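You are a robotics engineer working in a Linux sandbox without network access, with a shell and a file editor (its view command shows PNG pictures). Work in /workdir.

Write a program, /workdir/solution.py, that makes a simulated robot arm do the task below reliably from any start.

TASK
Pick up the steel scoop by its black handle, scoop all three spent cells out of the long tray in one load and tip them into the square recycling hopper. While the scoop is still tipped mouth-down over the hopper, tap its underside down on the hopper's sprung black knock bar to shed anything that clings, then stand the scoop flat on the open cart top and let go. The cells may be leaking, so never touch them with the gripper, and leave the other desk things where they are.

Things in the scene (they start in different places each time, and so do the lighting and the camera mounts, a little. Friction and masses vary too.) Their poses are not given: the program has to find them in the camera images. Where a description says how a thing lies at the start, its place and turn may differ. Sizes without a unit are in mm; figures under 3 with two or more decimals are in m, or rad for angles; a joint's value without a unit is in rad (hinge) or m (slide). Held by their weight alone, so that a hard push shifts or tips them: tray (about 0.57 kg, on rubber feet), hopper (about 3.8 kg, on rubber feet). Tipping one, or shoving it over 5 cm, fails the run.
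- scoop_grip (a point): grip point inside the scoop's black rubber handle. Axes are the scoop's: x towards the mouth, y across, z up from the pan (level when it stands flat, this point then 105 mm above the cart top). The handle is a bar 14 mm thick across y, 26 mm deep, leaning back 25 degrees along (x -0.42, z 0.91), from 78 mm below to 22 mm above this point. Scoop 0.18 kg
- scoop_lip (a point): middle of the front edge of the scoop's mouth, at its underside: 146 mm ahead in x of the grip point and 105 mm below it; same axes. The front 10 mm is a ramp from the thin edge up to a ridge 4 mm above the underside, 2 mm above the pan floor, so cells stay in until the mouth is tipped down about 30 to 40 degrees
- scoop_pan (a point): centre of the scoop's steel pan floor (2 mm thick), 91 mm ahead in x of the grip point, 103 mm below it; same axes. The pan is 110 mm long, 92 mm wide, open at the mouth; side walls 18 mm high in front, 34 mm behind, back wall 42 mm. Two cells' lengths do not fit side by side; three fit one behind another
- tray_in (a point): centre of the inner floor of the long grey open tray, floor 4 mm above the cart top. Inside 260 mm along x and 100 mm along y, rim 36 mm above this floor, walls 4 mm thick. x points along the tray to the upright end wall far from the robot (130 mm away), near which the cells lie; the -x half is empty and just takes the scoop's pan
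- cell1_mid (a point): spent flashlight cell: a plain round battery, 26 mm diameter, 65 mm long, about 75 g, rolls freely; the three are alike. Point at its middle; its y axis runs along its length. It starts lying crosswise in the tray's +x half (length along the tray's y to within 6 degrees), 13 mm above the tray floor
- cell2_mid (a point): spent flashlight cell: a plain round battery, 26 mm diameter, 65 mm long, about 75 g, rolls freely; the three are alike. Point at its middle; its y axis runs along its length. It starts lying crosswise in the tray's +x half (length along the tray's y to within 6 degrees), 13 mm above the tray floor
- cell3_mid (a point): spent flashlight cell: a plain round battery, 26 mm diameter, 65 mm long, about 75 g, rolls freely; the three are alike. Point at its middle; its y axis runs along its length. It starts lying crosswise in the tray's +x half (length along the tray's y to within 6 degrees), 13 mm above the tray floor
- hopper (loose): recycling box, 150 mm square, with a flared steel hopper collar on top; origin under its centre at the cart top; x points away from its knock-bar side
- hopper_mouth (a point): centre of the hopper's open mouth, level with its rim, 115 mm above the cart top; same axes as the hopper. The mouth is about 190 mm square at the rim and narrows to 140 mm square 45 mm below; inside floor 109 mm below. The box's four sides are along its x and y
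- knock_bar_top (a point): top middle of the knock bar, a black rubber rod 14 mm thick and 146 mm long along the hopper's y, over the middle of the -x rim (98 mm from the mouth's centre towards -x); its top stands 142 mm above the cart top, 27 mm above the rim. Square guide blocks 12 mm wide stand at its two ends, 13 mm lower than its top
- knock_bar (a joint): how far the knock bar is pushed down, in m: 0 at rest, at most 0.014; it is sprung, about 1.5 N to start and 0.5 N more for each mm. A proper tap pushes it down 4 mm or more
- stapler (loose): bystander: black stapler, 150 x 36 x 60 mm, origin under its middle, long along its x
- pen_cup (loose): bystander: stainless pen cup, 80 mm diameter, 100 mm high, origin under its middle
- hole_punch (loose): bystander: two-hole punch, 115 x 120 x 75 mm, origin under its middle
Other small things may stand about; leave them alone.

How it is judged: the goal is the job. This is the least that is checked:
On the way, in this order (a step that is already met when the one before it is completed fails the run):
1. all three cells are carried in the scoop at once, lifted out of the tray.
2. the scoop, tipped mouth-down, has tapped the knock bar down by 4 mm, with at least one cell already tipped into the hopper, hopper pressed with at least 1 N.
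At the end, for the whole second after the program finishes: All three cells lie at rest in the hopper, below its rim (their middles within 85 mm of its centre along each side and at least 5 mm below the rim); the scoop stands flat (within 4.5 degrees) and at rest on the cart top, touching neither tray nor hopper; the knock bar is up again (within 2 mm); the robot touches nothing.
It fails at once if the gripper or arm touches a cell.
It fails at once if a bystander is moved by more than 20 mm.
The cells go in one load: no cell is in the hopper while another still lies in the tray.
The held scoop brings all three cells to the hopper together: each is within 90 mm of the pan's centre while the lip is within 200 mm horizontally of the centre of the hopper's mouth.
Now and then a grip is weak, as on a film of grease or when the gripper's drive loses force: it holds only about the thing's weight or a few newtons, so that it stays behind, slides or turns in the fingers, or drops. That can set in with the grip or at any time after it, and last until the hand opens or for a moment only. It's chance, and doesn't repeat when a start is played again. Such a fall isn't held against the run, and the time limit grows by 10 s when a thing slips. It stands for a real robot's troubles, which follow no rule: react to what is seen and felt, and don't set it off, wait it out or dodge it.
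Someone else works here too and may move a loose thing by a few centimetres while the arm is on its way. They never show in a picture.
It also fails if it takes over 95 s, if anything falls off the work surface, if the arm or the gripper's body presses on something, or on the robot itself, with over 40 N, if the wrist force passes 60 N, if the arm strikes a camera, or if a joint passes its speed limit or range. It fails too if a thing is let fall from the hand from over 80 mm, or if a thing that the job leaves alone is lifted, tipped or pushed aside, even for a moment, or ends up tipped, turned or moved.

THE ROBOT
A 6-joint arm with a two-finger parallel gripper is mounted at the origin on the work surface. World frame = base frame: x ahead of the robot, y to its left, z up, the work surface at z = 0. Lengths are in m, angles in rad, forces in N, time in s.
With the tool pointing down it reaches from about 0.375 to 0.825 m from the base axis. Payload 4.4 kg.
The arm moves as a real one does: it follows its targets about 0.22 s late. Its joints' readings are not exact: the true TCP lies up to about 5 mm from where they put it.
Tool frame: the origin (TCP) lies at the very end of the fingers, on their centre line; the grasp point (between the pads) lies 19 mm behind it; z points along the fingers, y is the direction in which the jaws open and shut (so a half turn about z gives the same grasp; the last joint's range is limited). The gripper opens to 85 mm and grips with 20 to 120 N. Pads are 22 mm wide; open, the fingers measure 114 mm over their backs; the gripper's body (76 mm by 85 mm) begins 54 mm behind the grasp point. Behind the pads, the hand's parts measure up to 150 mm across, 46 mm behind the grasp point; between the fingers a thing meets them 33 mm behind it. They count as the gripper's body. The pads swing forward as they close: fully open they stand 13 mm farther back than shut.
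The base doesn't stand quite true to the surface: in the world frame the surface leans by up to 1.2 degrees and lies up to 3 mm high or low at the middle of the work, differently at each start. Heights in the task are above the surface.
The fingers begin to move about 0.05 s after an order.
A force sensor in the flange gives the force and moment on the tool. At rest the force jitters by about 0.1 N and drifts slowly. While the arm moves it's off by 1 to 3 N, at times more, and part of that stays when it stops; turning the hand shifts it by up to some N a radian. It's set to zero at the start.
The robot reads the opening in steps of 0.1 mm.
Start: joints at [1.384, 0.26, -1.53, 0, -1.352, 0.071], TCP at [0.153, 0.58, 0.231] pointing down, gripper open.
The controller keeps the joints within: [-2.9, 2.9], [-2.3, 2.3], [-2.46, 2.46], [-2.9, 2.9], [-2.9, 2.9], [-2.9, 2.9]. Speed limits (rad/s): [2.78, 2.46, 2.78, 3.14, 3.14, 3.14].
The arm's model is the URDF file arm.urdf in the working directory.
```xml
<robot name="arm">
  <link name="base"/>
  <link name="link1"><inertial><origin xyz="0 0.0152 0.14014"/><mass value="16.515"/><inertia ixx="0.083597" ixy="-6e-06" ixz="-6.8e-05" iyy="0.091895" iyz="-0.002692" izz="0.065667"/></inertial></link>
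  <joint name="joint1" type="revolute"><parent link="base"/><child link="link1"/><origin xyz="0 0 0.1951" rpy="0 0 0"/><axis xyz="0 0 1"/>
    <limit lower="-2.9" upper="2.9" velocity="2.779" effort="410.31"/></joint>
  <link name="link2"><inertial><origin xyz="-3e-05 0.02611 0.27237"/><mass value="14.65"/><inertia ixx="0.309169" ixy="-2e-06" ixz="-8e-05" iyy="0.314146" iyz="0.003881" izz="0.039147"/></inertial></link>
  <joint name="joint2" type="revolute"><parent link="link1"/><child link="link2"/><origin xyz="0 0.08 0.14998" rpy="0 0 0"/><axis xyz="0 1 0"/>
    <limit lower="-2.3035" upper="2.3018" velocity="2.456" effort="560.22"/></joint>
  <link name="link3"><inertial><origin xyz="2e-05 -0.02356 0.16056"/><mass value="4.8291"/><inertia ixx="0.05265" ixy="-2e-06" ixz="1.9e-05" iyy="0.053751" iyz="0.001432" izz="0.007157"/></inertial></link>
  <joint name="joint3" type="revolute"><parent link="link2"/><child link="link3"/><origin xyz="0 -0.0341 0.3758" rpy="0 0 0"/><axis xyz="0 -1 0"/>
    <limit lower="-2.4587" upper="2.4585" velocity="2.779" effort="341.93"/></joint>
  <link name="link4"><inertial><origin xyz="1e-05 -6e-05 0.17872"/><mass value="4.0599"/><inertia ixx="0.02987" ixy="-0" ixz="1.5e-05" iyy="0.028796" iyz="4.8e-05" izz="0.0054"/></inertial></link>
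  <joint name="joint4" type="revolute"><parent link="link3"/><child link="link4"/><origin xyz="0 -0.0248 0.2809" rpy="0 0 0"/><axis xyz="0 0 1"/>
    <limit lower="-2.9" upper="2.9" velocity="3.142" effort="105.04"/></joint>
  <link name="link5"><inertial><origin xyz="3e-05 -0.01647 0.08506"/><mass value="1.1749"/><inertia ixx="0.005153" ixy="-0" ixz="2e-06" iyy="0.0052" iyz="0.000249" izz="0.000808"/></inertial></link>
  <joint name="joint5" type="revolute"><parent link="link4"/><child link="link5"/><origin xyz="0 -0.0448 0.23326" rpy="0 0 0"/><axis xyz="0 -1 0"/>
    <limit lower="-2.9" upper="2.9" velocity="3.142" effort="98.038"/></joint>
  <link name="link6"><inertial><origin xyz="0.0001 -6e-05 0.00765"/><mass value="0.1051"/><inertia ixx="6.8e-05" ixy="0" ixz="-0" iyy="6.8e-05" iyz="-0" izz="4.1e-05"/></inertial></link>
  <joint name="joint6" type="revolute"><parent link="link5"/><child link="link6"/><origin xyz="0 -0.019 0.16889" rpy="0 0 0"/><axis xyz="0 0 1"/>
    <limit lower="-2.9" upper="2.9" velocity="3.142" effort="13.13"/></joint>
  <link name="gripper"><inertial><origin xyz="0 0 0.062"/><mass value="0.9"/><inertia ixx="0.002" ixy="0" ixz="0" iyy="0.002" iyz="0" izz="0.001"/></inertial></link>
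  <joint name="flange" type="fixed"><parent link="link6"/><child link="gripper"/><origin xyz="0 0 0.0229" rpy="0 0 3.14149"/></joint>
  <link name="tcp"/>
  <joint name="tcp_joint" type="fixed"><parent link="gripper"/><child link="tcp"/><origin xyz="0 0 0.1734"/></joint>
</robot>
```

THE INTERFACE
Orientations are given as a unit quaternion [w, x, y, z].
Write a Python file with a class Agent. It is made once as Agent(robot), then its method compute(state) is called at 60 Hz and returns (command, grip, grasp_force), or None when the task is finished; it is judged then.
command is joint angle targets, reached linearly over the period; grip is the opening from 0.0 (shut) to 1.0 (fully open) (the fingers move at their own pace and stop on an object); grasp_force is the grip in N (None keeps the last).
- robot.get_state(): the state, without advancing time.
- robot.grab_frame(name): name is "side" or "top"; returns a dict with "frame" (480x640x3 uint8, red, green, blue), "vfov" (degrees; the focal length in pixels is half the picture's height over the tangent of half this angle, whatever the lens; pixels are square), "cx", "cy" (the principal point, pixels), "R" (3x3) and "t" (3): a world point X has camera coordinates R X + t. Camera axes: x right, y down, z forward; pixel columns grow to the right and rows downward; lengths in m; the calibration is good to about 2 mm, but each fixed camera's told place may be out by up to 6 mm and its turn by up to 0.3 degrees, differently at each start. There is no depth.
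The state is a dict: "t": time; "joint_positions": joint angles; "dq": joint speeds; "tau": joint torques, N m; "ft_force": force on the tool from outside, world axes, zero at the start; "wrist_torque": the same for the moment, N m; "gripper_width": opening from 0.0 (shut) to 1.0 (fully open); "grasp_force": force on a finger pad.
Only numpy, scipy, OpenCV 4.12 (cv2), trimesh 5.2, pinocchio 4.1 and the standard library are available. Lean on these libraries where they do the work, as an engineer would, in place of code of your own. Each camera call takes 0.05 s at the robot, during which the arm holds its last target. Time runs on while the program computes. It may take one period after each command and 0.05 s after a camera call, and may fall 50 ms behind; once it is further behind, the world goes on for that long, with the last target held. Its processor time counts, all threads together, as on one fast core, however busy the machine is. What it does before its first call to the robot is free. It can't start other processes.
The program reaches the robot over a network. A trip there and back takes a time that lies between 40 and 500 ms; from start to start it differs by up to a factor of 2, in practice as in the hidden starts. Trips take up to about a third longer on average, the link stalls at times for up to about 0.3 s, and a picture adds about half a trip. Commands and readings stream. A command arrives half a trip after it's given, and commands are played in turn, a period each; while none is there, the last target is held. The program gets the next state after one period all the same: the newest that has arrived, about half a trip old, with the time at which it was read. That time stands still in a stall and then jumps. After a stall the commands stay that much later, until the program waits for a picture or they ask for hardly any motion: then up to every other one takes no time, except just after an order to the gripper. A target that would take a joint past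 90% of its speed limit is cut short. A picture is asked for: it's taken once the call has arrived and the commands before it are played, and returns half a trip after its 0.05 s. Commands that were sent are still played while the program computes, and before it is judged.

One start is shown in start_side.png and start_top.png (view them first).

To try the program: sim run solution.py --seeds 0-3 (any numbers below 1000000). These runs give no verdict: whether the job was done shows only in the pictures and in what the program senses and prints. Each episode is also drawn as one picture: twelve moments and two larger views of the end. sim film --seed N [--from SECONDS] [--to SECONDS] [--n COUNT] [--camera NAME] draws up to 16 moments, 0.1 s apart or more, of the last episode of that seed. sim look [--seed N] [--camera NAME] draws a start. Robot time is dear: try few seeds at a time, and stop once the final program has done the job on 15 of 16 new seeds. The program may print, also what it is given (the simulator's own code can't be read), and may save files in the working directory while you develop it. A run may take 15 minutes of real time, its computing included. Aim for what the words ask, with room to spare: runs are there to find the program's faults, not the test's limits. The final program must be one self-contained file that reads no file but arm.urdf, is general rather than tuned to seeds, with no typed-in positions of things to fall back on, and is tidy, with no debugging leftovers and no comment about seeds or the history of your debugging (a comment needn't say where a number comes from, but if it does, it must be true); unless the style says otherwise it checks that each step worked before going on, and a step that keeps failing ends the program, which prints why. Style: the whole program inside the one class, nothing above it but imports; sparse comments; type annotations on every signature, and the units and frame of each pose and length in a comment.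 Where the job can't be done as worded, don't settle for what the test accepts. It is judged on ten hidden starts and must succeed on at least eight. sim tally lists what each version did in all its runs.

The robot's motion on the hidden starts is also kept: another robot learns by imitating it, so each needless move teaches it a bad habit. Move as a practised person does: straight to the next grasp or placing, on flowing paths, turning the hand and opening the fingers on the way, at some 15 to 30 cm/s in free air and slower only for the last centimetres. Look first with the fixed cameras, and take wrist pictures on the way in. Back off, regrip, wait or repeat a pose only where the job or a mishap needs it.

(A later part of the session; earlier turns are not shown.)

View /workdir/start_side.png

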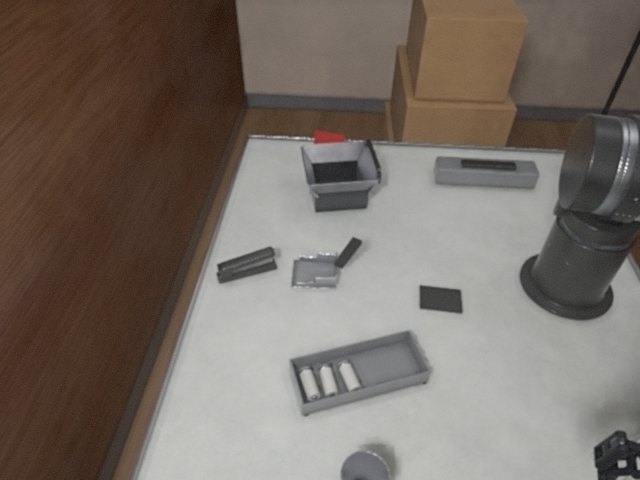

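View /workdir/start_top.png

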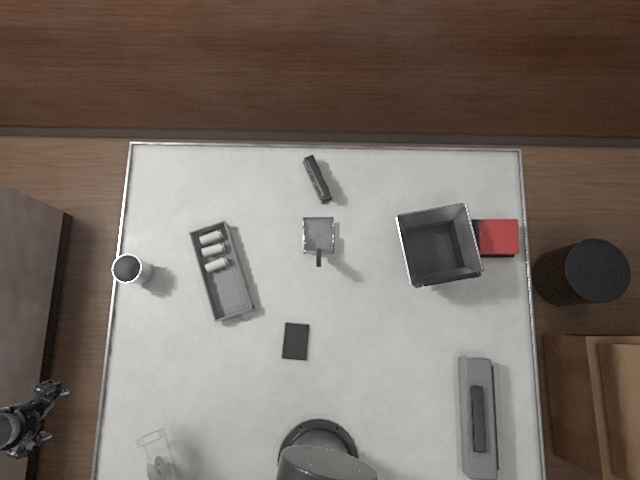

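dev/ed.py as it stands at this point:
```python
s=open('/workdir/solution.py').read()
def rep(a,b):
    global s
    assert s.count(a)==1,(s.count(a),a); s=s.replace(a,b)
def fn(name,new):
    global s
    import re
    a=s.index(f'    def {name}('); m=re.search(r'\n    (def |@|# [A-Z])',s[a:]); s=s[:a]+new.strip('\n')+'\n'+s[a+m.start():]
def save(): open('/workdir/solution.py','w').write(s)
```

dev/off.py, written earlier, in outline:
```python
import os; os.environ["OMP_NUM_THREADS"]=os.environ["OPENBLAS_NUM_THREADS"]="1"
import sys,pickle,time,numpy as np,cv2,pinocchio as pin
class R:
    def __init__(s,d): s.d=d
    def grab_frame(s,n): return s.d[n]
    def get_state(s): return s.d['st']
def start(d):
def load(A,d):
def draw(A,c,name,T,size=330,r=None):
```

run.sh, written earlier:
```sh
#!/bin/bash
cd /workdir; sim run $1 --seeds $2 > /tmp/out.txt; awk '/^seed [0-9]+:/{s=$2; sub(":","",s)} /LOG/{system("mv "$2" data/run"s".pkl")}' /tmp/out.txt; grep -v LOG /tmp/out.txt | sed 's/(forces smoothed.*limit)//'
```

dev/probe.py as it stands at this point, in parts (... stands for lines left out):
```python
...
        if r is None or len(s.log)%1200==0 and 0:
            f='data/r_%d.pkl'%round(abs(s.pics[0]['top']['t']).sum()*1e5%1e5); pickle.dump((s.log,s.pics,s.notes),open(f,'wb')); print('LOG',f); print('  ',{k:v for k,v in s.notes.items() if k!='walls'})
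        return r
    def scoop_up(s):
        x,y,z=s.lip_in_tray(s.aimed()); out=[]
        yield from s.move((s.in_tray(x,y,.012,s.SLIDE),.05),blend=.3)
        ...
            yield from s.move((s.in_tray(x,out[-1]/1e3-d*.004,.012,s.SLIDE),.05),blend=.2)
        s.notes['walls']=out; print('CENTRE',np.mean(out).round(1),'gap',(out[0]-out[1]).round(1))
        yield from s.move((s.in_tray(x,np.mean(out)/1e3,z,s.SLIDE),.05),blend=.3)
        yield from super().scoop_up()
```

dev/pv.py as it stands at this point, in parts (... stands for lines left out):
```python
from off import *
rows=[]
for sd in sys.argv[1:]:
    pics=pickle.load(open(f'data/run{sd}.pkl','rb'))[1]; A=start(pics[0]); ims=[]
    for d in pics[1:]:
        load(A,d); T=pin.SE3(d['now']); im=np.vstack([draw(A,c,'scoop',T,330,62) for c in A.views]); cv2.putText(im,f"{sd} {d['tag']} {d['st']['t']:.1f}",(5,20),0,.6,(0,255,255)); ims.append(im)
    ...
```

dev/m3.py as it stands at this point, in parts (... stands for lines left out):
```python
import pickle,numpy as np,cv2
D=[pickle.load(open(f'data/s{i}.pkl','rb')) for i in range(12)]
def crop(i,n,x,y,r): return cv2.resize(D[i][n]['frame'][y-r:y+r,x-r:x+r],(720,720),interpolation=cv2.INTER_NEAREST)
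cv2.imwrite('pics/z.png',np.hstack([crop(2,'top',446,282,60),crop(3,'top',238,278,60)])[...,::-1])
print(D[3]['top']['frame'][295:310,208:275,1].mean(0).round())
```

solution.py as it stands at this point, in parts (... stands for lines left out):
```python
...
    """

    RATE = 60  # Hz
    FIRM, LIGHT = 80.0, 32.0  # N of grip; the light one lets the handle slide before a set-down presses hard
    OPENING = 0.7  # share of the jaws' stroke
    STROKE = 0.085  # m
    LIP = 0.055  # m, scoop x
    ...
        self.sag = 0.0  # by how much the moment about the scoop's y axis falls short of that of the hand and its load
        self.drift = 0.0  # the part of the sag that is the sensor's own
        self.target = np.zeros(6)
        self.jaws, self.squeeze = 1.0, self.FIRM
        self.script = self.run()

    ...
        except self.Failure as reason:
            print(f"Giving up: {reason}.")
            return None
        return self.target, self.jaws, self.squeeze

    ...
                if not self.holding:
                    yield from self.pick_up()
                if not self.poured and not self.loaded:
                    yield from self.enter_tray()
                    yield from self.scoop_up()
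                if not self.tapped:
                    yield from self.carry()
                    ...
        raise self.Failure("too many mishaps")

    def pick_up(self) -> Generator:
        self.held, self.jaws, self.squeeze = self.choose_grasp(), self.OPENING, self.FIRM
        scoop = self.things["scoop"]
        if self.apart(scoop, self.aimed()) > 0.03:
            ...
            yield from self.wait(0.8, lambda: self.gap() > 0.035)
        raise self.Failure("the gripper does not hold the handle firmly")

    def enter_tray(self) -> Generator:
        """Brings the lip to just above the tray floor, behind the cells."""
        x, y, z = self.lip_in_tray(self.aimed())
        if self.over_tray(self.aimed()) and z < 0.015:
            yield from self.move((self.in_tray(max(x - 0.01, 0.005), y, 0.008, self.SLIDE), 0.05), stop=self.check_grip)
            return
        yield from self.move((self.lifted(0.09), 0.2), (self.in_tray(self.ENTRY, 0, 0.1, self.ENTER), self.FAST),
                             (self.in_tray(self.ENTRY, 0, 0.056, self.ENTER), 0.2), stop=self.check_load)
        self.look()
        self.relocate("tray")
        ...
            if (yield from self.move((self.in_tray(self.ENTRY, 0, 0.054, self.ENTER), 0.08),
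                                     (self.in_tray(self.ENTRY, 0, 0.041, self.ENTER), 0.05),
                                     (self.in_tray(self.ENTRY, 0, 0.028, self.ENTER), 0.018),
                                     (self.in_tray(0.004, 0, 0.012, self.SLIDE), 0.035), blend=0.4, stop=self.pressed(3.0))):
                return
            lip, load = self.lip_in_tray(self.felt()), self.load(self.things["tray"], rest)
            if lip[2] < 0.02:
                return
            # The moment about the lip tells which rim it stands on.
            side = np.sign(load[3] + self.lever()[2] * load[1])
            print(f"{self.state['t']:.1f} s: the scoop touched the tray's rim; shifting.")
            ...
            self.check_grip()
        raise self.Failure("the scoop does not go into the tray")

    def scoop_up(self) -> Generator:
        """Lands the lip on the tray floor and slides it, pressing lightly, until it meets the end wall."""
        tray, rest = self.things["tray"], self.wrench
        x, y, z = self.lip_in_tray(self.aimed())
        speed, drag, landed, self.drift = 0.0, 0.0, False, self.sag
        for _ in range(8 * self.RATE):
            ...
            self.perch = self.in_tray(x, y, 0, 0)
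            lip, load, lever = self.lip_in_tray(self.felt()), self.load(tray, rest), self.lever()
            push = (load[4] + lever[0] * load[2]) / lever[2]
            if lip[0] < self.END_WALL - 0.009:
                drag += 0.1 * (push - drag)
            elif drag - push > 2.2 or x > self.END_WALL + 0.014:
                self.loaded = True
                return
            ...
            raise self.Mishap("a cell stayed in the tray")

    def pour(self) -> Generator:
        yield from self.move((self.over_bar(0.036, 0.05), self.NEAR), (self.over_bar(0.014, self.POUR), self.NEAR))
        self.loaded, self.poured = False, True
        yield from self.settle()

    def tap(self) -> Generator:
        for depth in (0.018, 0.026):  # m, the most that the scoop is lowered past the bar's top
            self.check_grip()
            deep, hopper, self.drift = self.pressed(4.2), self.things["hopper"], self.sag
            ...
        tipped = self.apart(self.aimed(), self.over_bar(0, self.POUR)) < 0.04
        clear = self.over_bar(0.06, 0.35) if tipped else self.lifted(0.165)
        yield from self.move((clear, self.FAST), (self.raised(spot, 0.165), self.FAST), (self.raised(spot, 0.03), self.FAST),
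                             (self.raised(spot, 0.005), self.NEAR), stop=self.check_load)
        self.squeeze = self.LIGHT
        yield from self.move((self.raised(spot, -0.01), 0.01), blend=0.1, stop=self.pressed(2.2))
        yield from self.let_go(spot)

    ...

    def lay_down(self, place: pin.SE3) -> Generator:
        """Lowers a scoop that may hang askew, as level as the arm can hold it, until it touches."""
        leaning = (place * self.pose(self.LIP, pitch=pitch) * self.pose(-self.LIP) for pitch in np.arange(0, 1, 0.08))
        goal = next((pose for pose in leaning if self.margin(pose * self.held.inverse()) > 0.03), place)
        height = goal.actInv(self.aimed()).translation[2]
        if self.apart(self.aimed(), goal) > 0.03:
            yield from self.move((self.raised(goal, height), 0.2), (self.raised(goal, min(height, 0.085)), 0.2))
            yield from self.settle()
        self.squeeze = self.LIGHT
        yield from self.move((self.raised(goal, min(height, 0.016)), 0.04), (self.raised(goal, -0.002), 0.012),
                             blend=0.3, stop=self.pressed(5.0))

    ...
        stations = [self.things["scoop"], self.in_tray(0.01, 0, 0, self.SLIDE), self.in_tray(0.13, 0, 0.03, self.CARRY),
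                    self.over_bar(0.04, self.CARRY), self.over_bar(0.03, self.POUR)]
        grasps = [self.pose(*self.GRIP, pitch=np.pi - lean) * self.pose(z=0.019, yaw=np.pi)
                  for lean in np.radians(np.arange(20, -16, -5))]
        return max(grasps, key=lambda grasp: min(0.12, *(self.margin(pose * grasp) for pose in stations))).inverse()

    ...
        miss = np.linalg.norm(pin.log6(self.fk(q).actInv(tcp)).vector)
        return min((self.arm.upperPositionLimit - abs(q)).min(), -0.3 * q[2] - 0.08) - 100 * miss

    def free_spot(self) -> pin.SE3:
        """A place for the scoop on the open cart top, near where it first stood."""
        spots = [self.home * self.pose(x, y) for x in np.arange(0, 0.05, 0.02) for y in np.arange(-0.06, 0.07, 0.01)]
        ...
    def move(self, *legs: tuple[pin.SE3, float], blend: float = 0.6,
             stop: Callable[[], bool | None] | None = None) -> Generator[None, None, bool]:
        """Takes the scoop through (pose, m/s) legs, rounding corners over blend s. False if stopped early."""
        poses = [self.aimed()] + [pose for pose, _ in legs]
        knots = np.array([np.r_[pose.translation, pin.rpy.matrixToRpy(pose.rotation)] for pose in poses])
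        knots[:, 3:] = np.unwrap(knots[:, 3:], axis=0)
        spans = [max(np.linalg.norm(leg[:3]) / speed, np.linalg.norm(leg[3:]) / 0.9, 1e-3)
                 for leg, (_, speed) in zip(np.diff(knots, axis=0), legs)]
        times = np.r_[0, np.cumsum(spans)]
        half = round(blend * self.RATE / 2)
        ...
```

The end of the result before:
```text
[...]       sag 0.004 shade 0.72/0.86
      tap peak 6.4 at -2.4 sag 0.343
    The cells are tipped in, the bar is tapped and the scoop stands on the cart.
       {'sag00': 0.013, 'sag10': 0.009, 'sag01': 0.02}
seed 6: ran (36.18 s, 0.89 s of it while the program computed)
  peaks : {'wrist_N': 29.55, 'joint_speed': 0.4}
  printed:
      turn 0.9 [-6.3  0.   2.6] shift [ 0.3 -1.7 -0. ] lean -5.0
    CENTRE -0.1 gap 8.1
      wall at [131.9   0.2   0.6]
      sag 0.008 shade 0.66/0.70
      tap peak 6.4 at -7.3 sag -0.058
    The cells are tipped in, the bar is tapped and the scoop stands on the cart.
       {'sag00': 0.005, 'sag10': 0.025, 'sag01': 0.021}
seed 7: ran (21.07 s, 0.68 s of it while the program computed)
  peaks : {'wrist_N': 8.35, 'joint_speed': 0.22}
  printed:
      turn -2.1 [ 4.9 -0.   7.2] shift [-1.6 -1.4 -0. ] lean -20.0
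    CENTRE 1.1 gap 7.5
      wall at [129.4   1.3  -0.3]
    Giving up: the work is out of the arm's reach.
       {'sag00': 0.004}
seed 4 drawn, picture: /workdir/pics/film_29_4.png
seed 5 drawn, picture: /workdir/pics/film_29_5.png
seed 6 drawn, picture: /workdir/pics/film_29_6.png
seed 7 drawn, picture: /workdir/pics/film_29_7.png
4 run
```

```bash
cd /workdir; python3 dev/plot.py data/run5.pkl 15 40; python3 dev/plot.py data/run6.pkl 15 40 pics/plot2.png; python3 dev/pv.py 4 5 6
```

View /workdir/pics/plot.png

View /workdir/pics/plot2.png

View /workdir/pics/film_29_5.png

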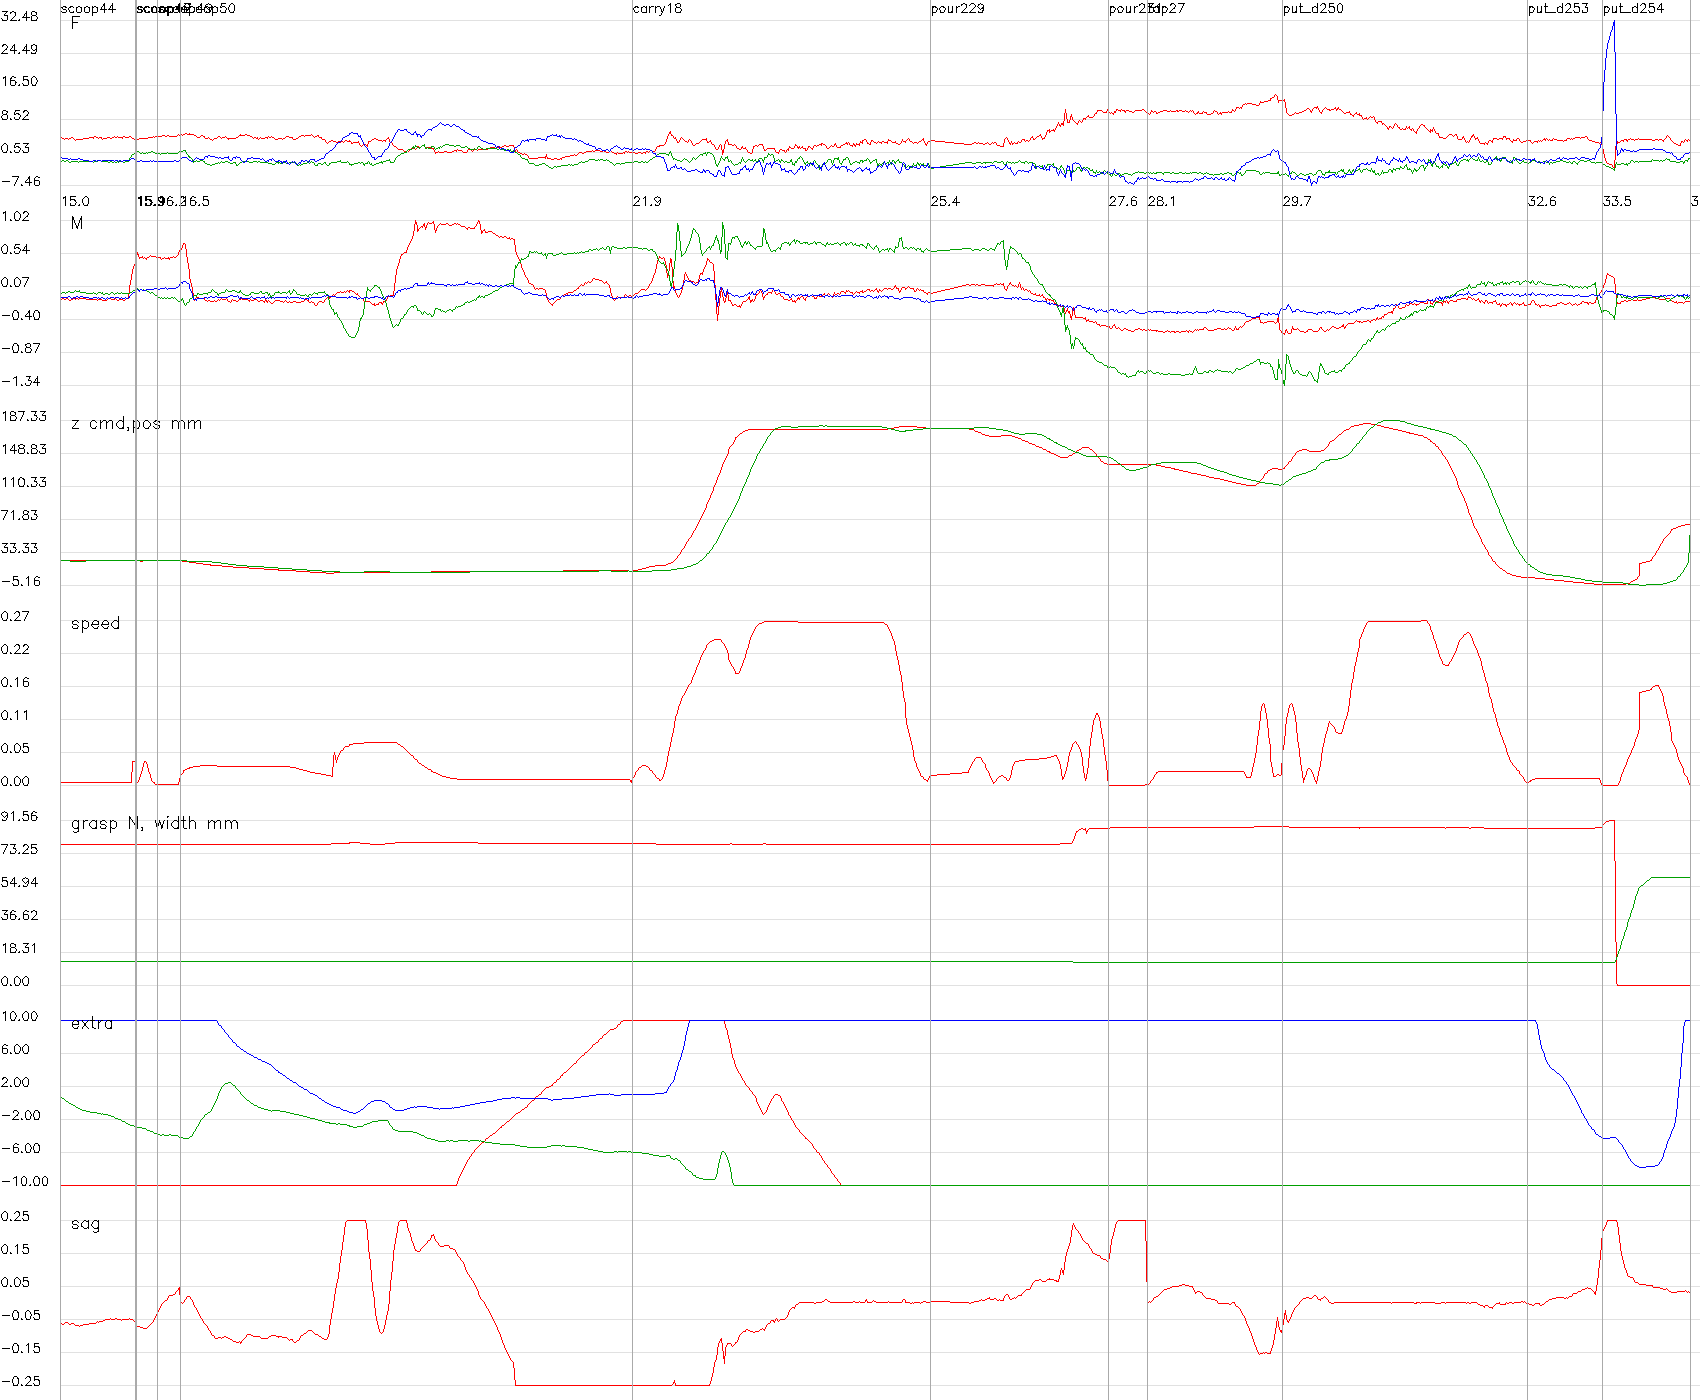

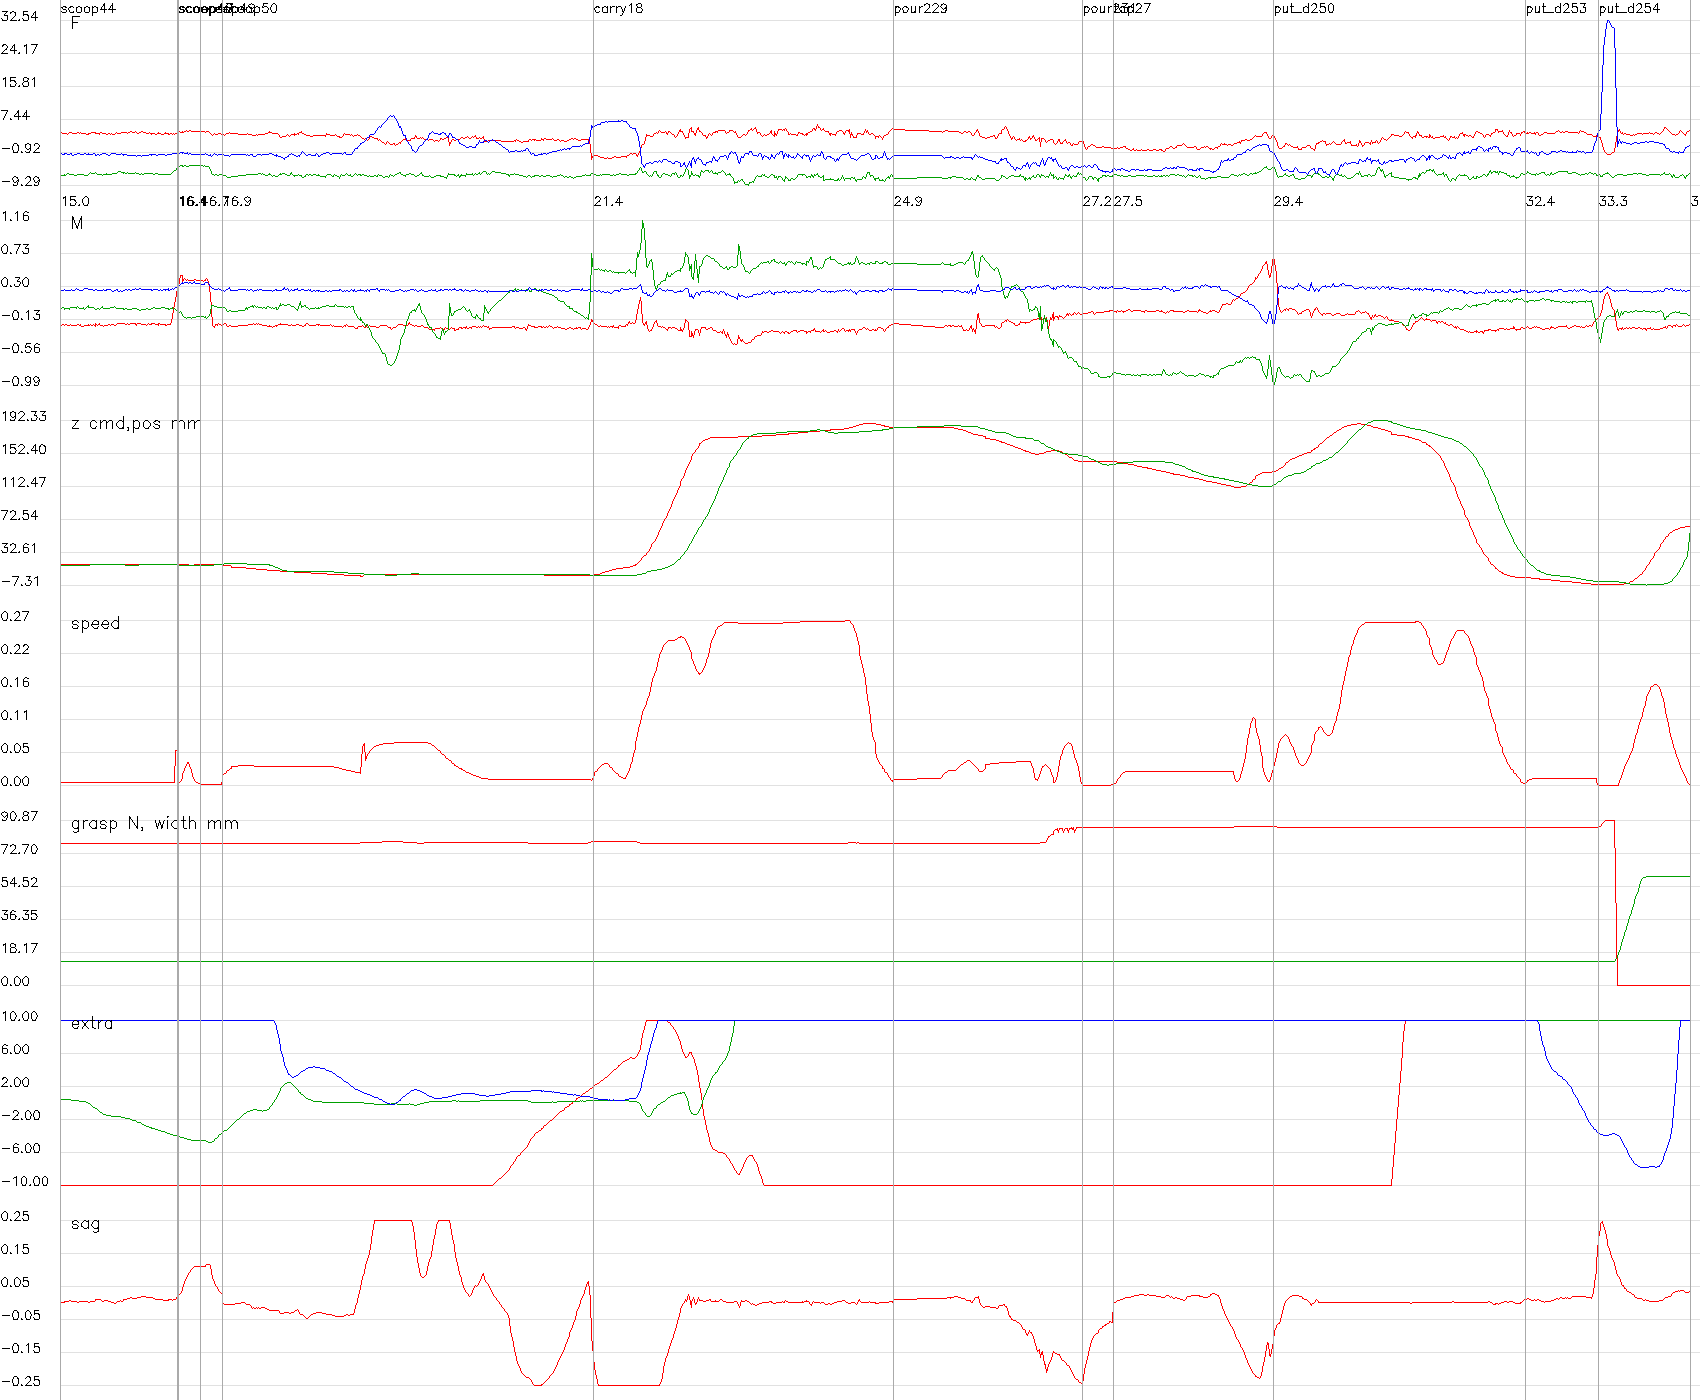

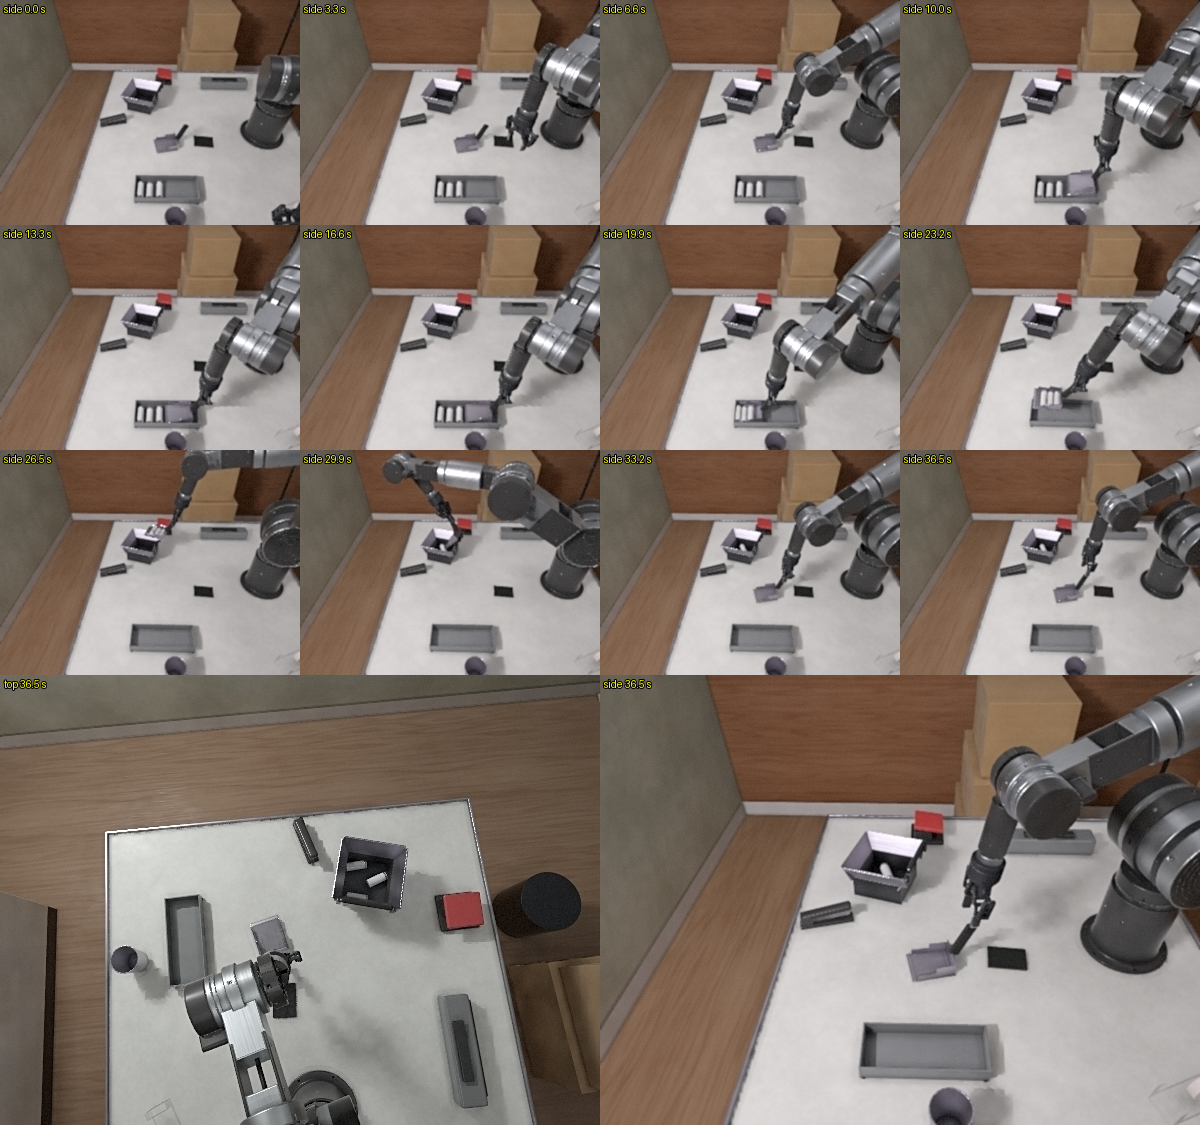

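```bash
cd /workdir/dev; python3 - <<'E'
from ed import *
import ed
rep("    FIRM, LIGHT = 80.0, 32.0  # N of grip; the light one lets the handle slide before a set-down presses hard\n","    GRIP_FORCE = 80.0\n")
ed.s=ed.s.replace("        self.squeeze = self.LIGHT\n","")
rep("self.jaws, self.squeeze = 1.0, self.FIRM","self.jaws = 1.0")
rep("self.held, self.jaws, self.squeeze = self.choose_grasp(), self.OPENING, self.FIRM","self.held, self.jaws = self.choose_grasp(), self.OPENING")
ed.s=ed.s.replace("self.squeeze","self.GRIP_FORCE")
rep("""(self.raised(spot, 0.005), self.NEAR), stop=self.check_load)
        yield from self.move((self.raised(spot, -0.01), 0.01), blend=0.1, stop=self.pressed(2.2))
""","""(self.raised(spot, 0.008), self.NEAR), blend=0.7, stop=self.check_load)
        pressed = self.pressed(2.0)

        def touches() -> bool:
            height = spot.actInv(self.felt()).translation[2]
            return height < 0.001 or height < 0.012 and (pressed() or self.sag - self.drift > 0.07)

        yield from self.move((spot, 0.011), blend=0.1, stop=touches)
        yield from self.wait(0.5, touches)
""")
rep("for pitch in np.arange(0, 1, 0.08))","for pitch in np.arange(0.08, 1, 0.08))")
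rep("min(height, 0.016)), 0.04)","min(height, 0.016)), 0.03)")
rep("""                    yield from self.enter_tray()
                    yield from self.scoop_up()""","""                    rest = yield from self.enter_tray()
                    yield from self.scoop_up(rest)""")
rep('''    def enter_tray(self) -> Generator:
        """Brings the lip to just above the tray floor, behind the cells."""''','''    def enter_tray(self) -> Generator[None, None, np.ndarray]:
        """Brings the lip to just above the tray floor, behind the cells; gives the wrench out of contact."""''')
rep("""0.05), stop=self.check_grip)
            return
""","""0.05), stop=self.check_grip)
            yield from self.settle()
            return self.wrench
""")
rep("""stop=self.pressed(3.0))):
                return
""","""stop=self.pressed(3.0))):
                return np.r_[self.wrench[:3], rest[3:]]
""")
rep("""            if lip[2] < 0.02:
                return
""","""            if lip[2] < 0.02:
                return rest
""")
rep("def scoop_up(self) -> Generator:","def scoop_up(self, rest: np.ndarray) -> Generator:")
rep('''        tray, rest = self.things["tray"], self.wrench\n''','''        tray = self.things["tray"]\n''')
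rep("""            if lip[0] < self.END_WALL - 0.009:
                drag += 0.1 * (push - drag)
            elif drag - push > 2.2 or x > self.END_WALL + 0.014:""","""            drag += (0.1 if lip[0] < self.END_WALL - 0.009 else 0.02) * (push - drag)
            if lip[0] > self.END_WALL - 0.005 and drag - push > 1.8 or x > self.END_WALL + 0.007:""")
rep("(0.018, 0.026)","(0.023, 0.03)")
rep("(self.over_bar(0.014, self.POUR), self.NEAR))","(self.over_bar(0.011, self.POUR), self.NEAR), blend=0.8)")
rep("np.arange(20, -16, -5)","np.arange(15, -16, -5)")
rep("""        poses = [self.aimed()] + [pose for pose, _ in legs]
""","""        poses, speeds = [self.aimed()], []
        for pose, speed in legs:
            stops = [self.midway(poses[-1], pose), pose] if self.apart(poses[-1], pose) > 0.15 else [pose]
            poses += stops
            speeds += [speed] * len(stops)
""")
rep("for leg, (_, speed) in zip(np.diff(knots, axis=0), legs)]","for leg, speed in zip(np.diff(knots, axis=0), speeds)]")
rep('''    def free_spot(''','''    def midway(self, start: pin.SE3, end: pin.SE3) -> pin.SE3:
        """The scoop's pose halfway, moved out from the base if the arm can't fold that far."""
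        middle = pin.SE3(pin.SE3.Interpolate(start, end, 0.5).rotation, (start.translation + end.translation) / 2)
        options = (pin.SE3(middle.rotation, middle.translation * [scale, scale, 1]) for scale in np.arange(1, 1.5, 0.03))
        return next((pose for pose in options if self.margin(pose * self.held.inverse()) > 0.12), middle)

    def free_spot(''')
save()
t=open('probe.py').read().replace("def scoop_up(s):","def scoop_up(s,rest0):").replace("super().scoop_up()","super().scoop_up(rest0)"); open('probe.py','w').write(t)
E
cd ..; dev/run.sh dev/w.py 7-12
cat > dev/sh.py <<'E'
from off import *
tiles=[]
for sd in sys.argv[1:]:
    pics=pickle.load(open(f'data/run{sd}.pkl','rb'))[1]; A=start(pics[0]); t=np.full((260,420,3),255,np.uint8)
    def pl(c): p=A.tray_shades(); cv2.polylines(t,[np.c_[np.arange(len(p))*5,255-200*p].astype(np.int32)],False,c)
    pl((0,0,255)); cv2.line(t,(0,int(255-200*A.cell_shade)),(400,int(255-200*A.cell_shade)),(0,0,0))
    for d in pics:
        if d['tag']=='carry': load(A,d); pl((255,0,0))
    cv2.putText(t,sd,(0,15),0,.5,(0,0,0)); tiles.append(t)
while len(tiles)%4: tiles.append(t*0)
cv2.imwrite('pics/z.png',np.vstack([np.hstack(tiles[i:i+4]) for i in range(0,len(tiles),4)]))
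E
python3 dev/sh.py 0 4 5 6 7 8 9 10 11 12
```

View /workdir/pics/z.png

```text
seed 7: ran (29.48 s, 0.85 s of it while the program computed)
  peaks : {'wrist_N': 9.22, 'joint_speed': 0.43}
  printed:
      turn -2.8 [ 4.5 -0.   7.9] shift [-2.2 -1.7 -0.1] lean -15.0
      wall at [128.7  -0.   -0.3]
      sag 0.014 shade 0.67/0.84
      tap peak 5.7 at -3.1 sag -0.259
    The cells are tipped in, the bar is tapped and the scoop stands on the cart.
       {'sag00': 0.008, 'sag10': 0.042, 'sag01': 0.025}
seed 8: ran (33.48 s, 0.63 s of it while the program computed)
  peaks : {'wrist_N': 23.23, 'joint_speed': 0.43}; upsets: ['scoop was moved 16 mm at 4.5 s']
  printed:
    6.8 s: the grip is weak; gripping again.
      turn -1.8 [ 1.8 -0.   6.9] shift [-2.5 -5.2 -0. ] lean -5.0
      wall at [129.3  -0.   -3.9]
      sag 0.009 shade 0.57/0.74
      tap peak 6.2 at -13.3 sag -0.383
    25.2 s: the scoop's load does not feel right; recovering.
      turn 0.6 [ 6.7 -0.   6.1] shift [-2.5 -5.2 -0. ] lean -5.0
    The cells are tipped in, the bar is tapped and the scoop stands on the cart.
       {'sag00': 0.001, 'sag10': 0.036, 'sag01': 0.049}
seed 9: ran (30.06 s, 0.88 s of it while the program computed)
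  peaks : {'wrist_N': 7.07, 'joint_speed': 0.41}; upsets: ['scoop was moved 22 mm at 4.5 s']
  printed:
      turn 0.8 [-1.  -0.   8.9] shift [-1.8 -1.4  0. ] lean -15.0
      wall at [128.9  -0.   -1.5]
      sag 0.014 shade 0.78/0.89
      tap peak 6.6 at -5.3 sag -0.092
    The cells are tipped in, the bar is tapped and the scoop stands on the cart.
       {'sag00': 0.001, 'sag10': 0.03, 'sag01': 0.006}
seed 10: ran (31.56 s, 0.85 s of it while the program computed)
  peaks : {'wrist_N': 17.12, 'joint_speed': 0.44}
  printed:
      turn 0.1 [-0.3 -0.  -0.8] shift [ 0.  -1.3 -0. ] lean -10.0
      wall at [130.6  -1.3  -1. ]
      sag 0.004 shade 0.61/0.79
      tap peak 6.0 at -6.3 sag -0.073
    The cells are tipped in, the bar is tapped and the scoop stands on the cart.
       {'sag00': 0.012, 'sag10': 0.062, 'sag01': 0.031}
seed 11: ran (32.07 s, 0.92 s of it while the program computed)
  peaks : {'wrist_N': 9.57, 'joint_speed': 0.35}
  printed:
      turn 0.1 [-1.8  0.   0.9] shift [-0.8 -3.8  0. ] lean -10.0
      wall at [130.9  -1.8   0.9]
      sag 0.013 shade 0.48/0.69
      tap peak 5.6 at -1.3 sag -0.145
    The cells are tipped in, the bar is tapped and the scoop stands on the cart.
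       {'sag00': 0.01, 'sag10': 0.034, 'sag01': 0.002}
seed 12: ran (29.82 s, 0.72 s of it while the program computed)
  peaks : {'wrist_N': 1.13, 'joint_speed': 0.29}
  printed:
    8.8 s: the fingers missed the handle; recovering.
    12.5 s: the fingers missed the handle; recovering.
    16.2 s: the fingers missed the handle; recovering.
    19.9 s: the fingers missed the handle; recovering.
    23.6 s: the fingers missed the handle; recovering.
    27.4 s: the fingers missed the handle; recovering.
    Giving up: too many mishaps.
       {}
seed 7 drawn, picture: /workdir/pics/film_35_7.png
seed 8 drawn, picture: /workdir/pics/film_35_8.png
seed 9 drawn, picture: /workdir/pics/film_35_9.png
seed 10 drawn, picture: /workdir/pics/film_35_10.png
seed 11 drawn, picture: /workdir/pics/film_35_11.png
seed 12 drawn, picture: /workdir/pics/film_35_12.png
6 run
```

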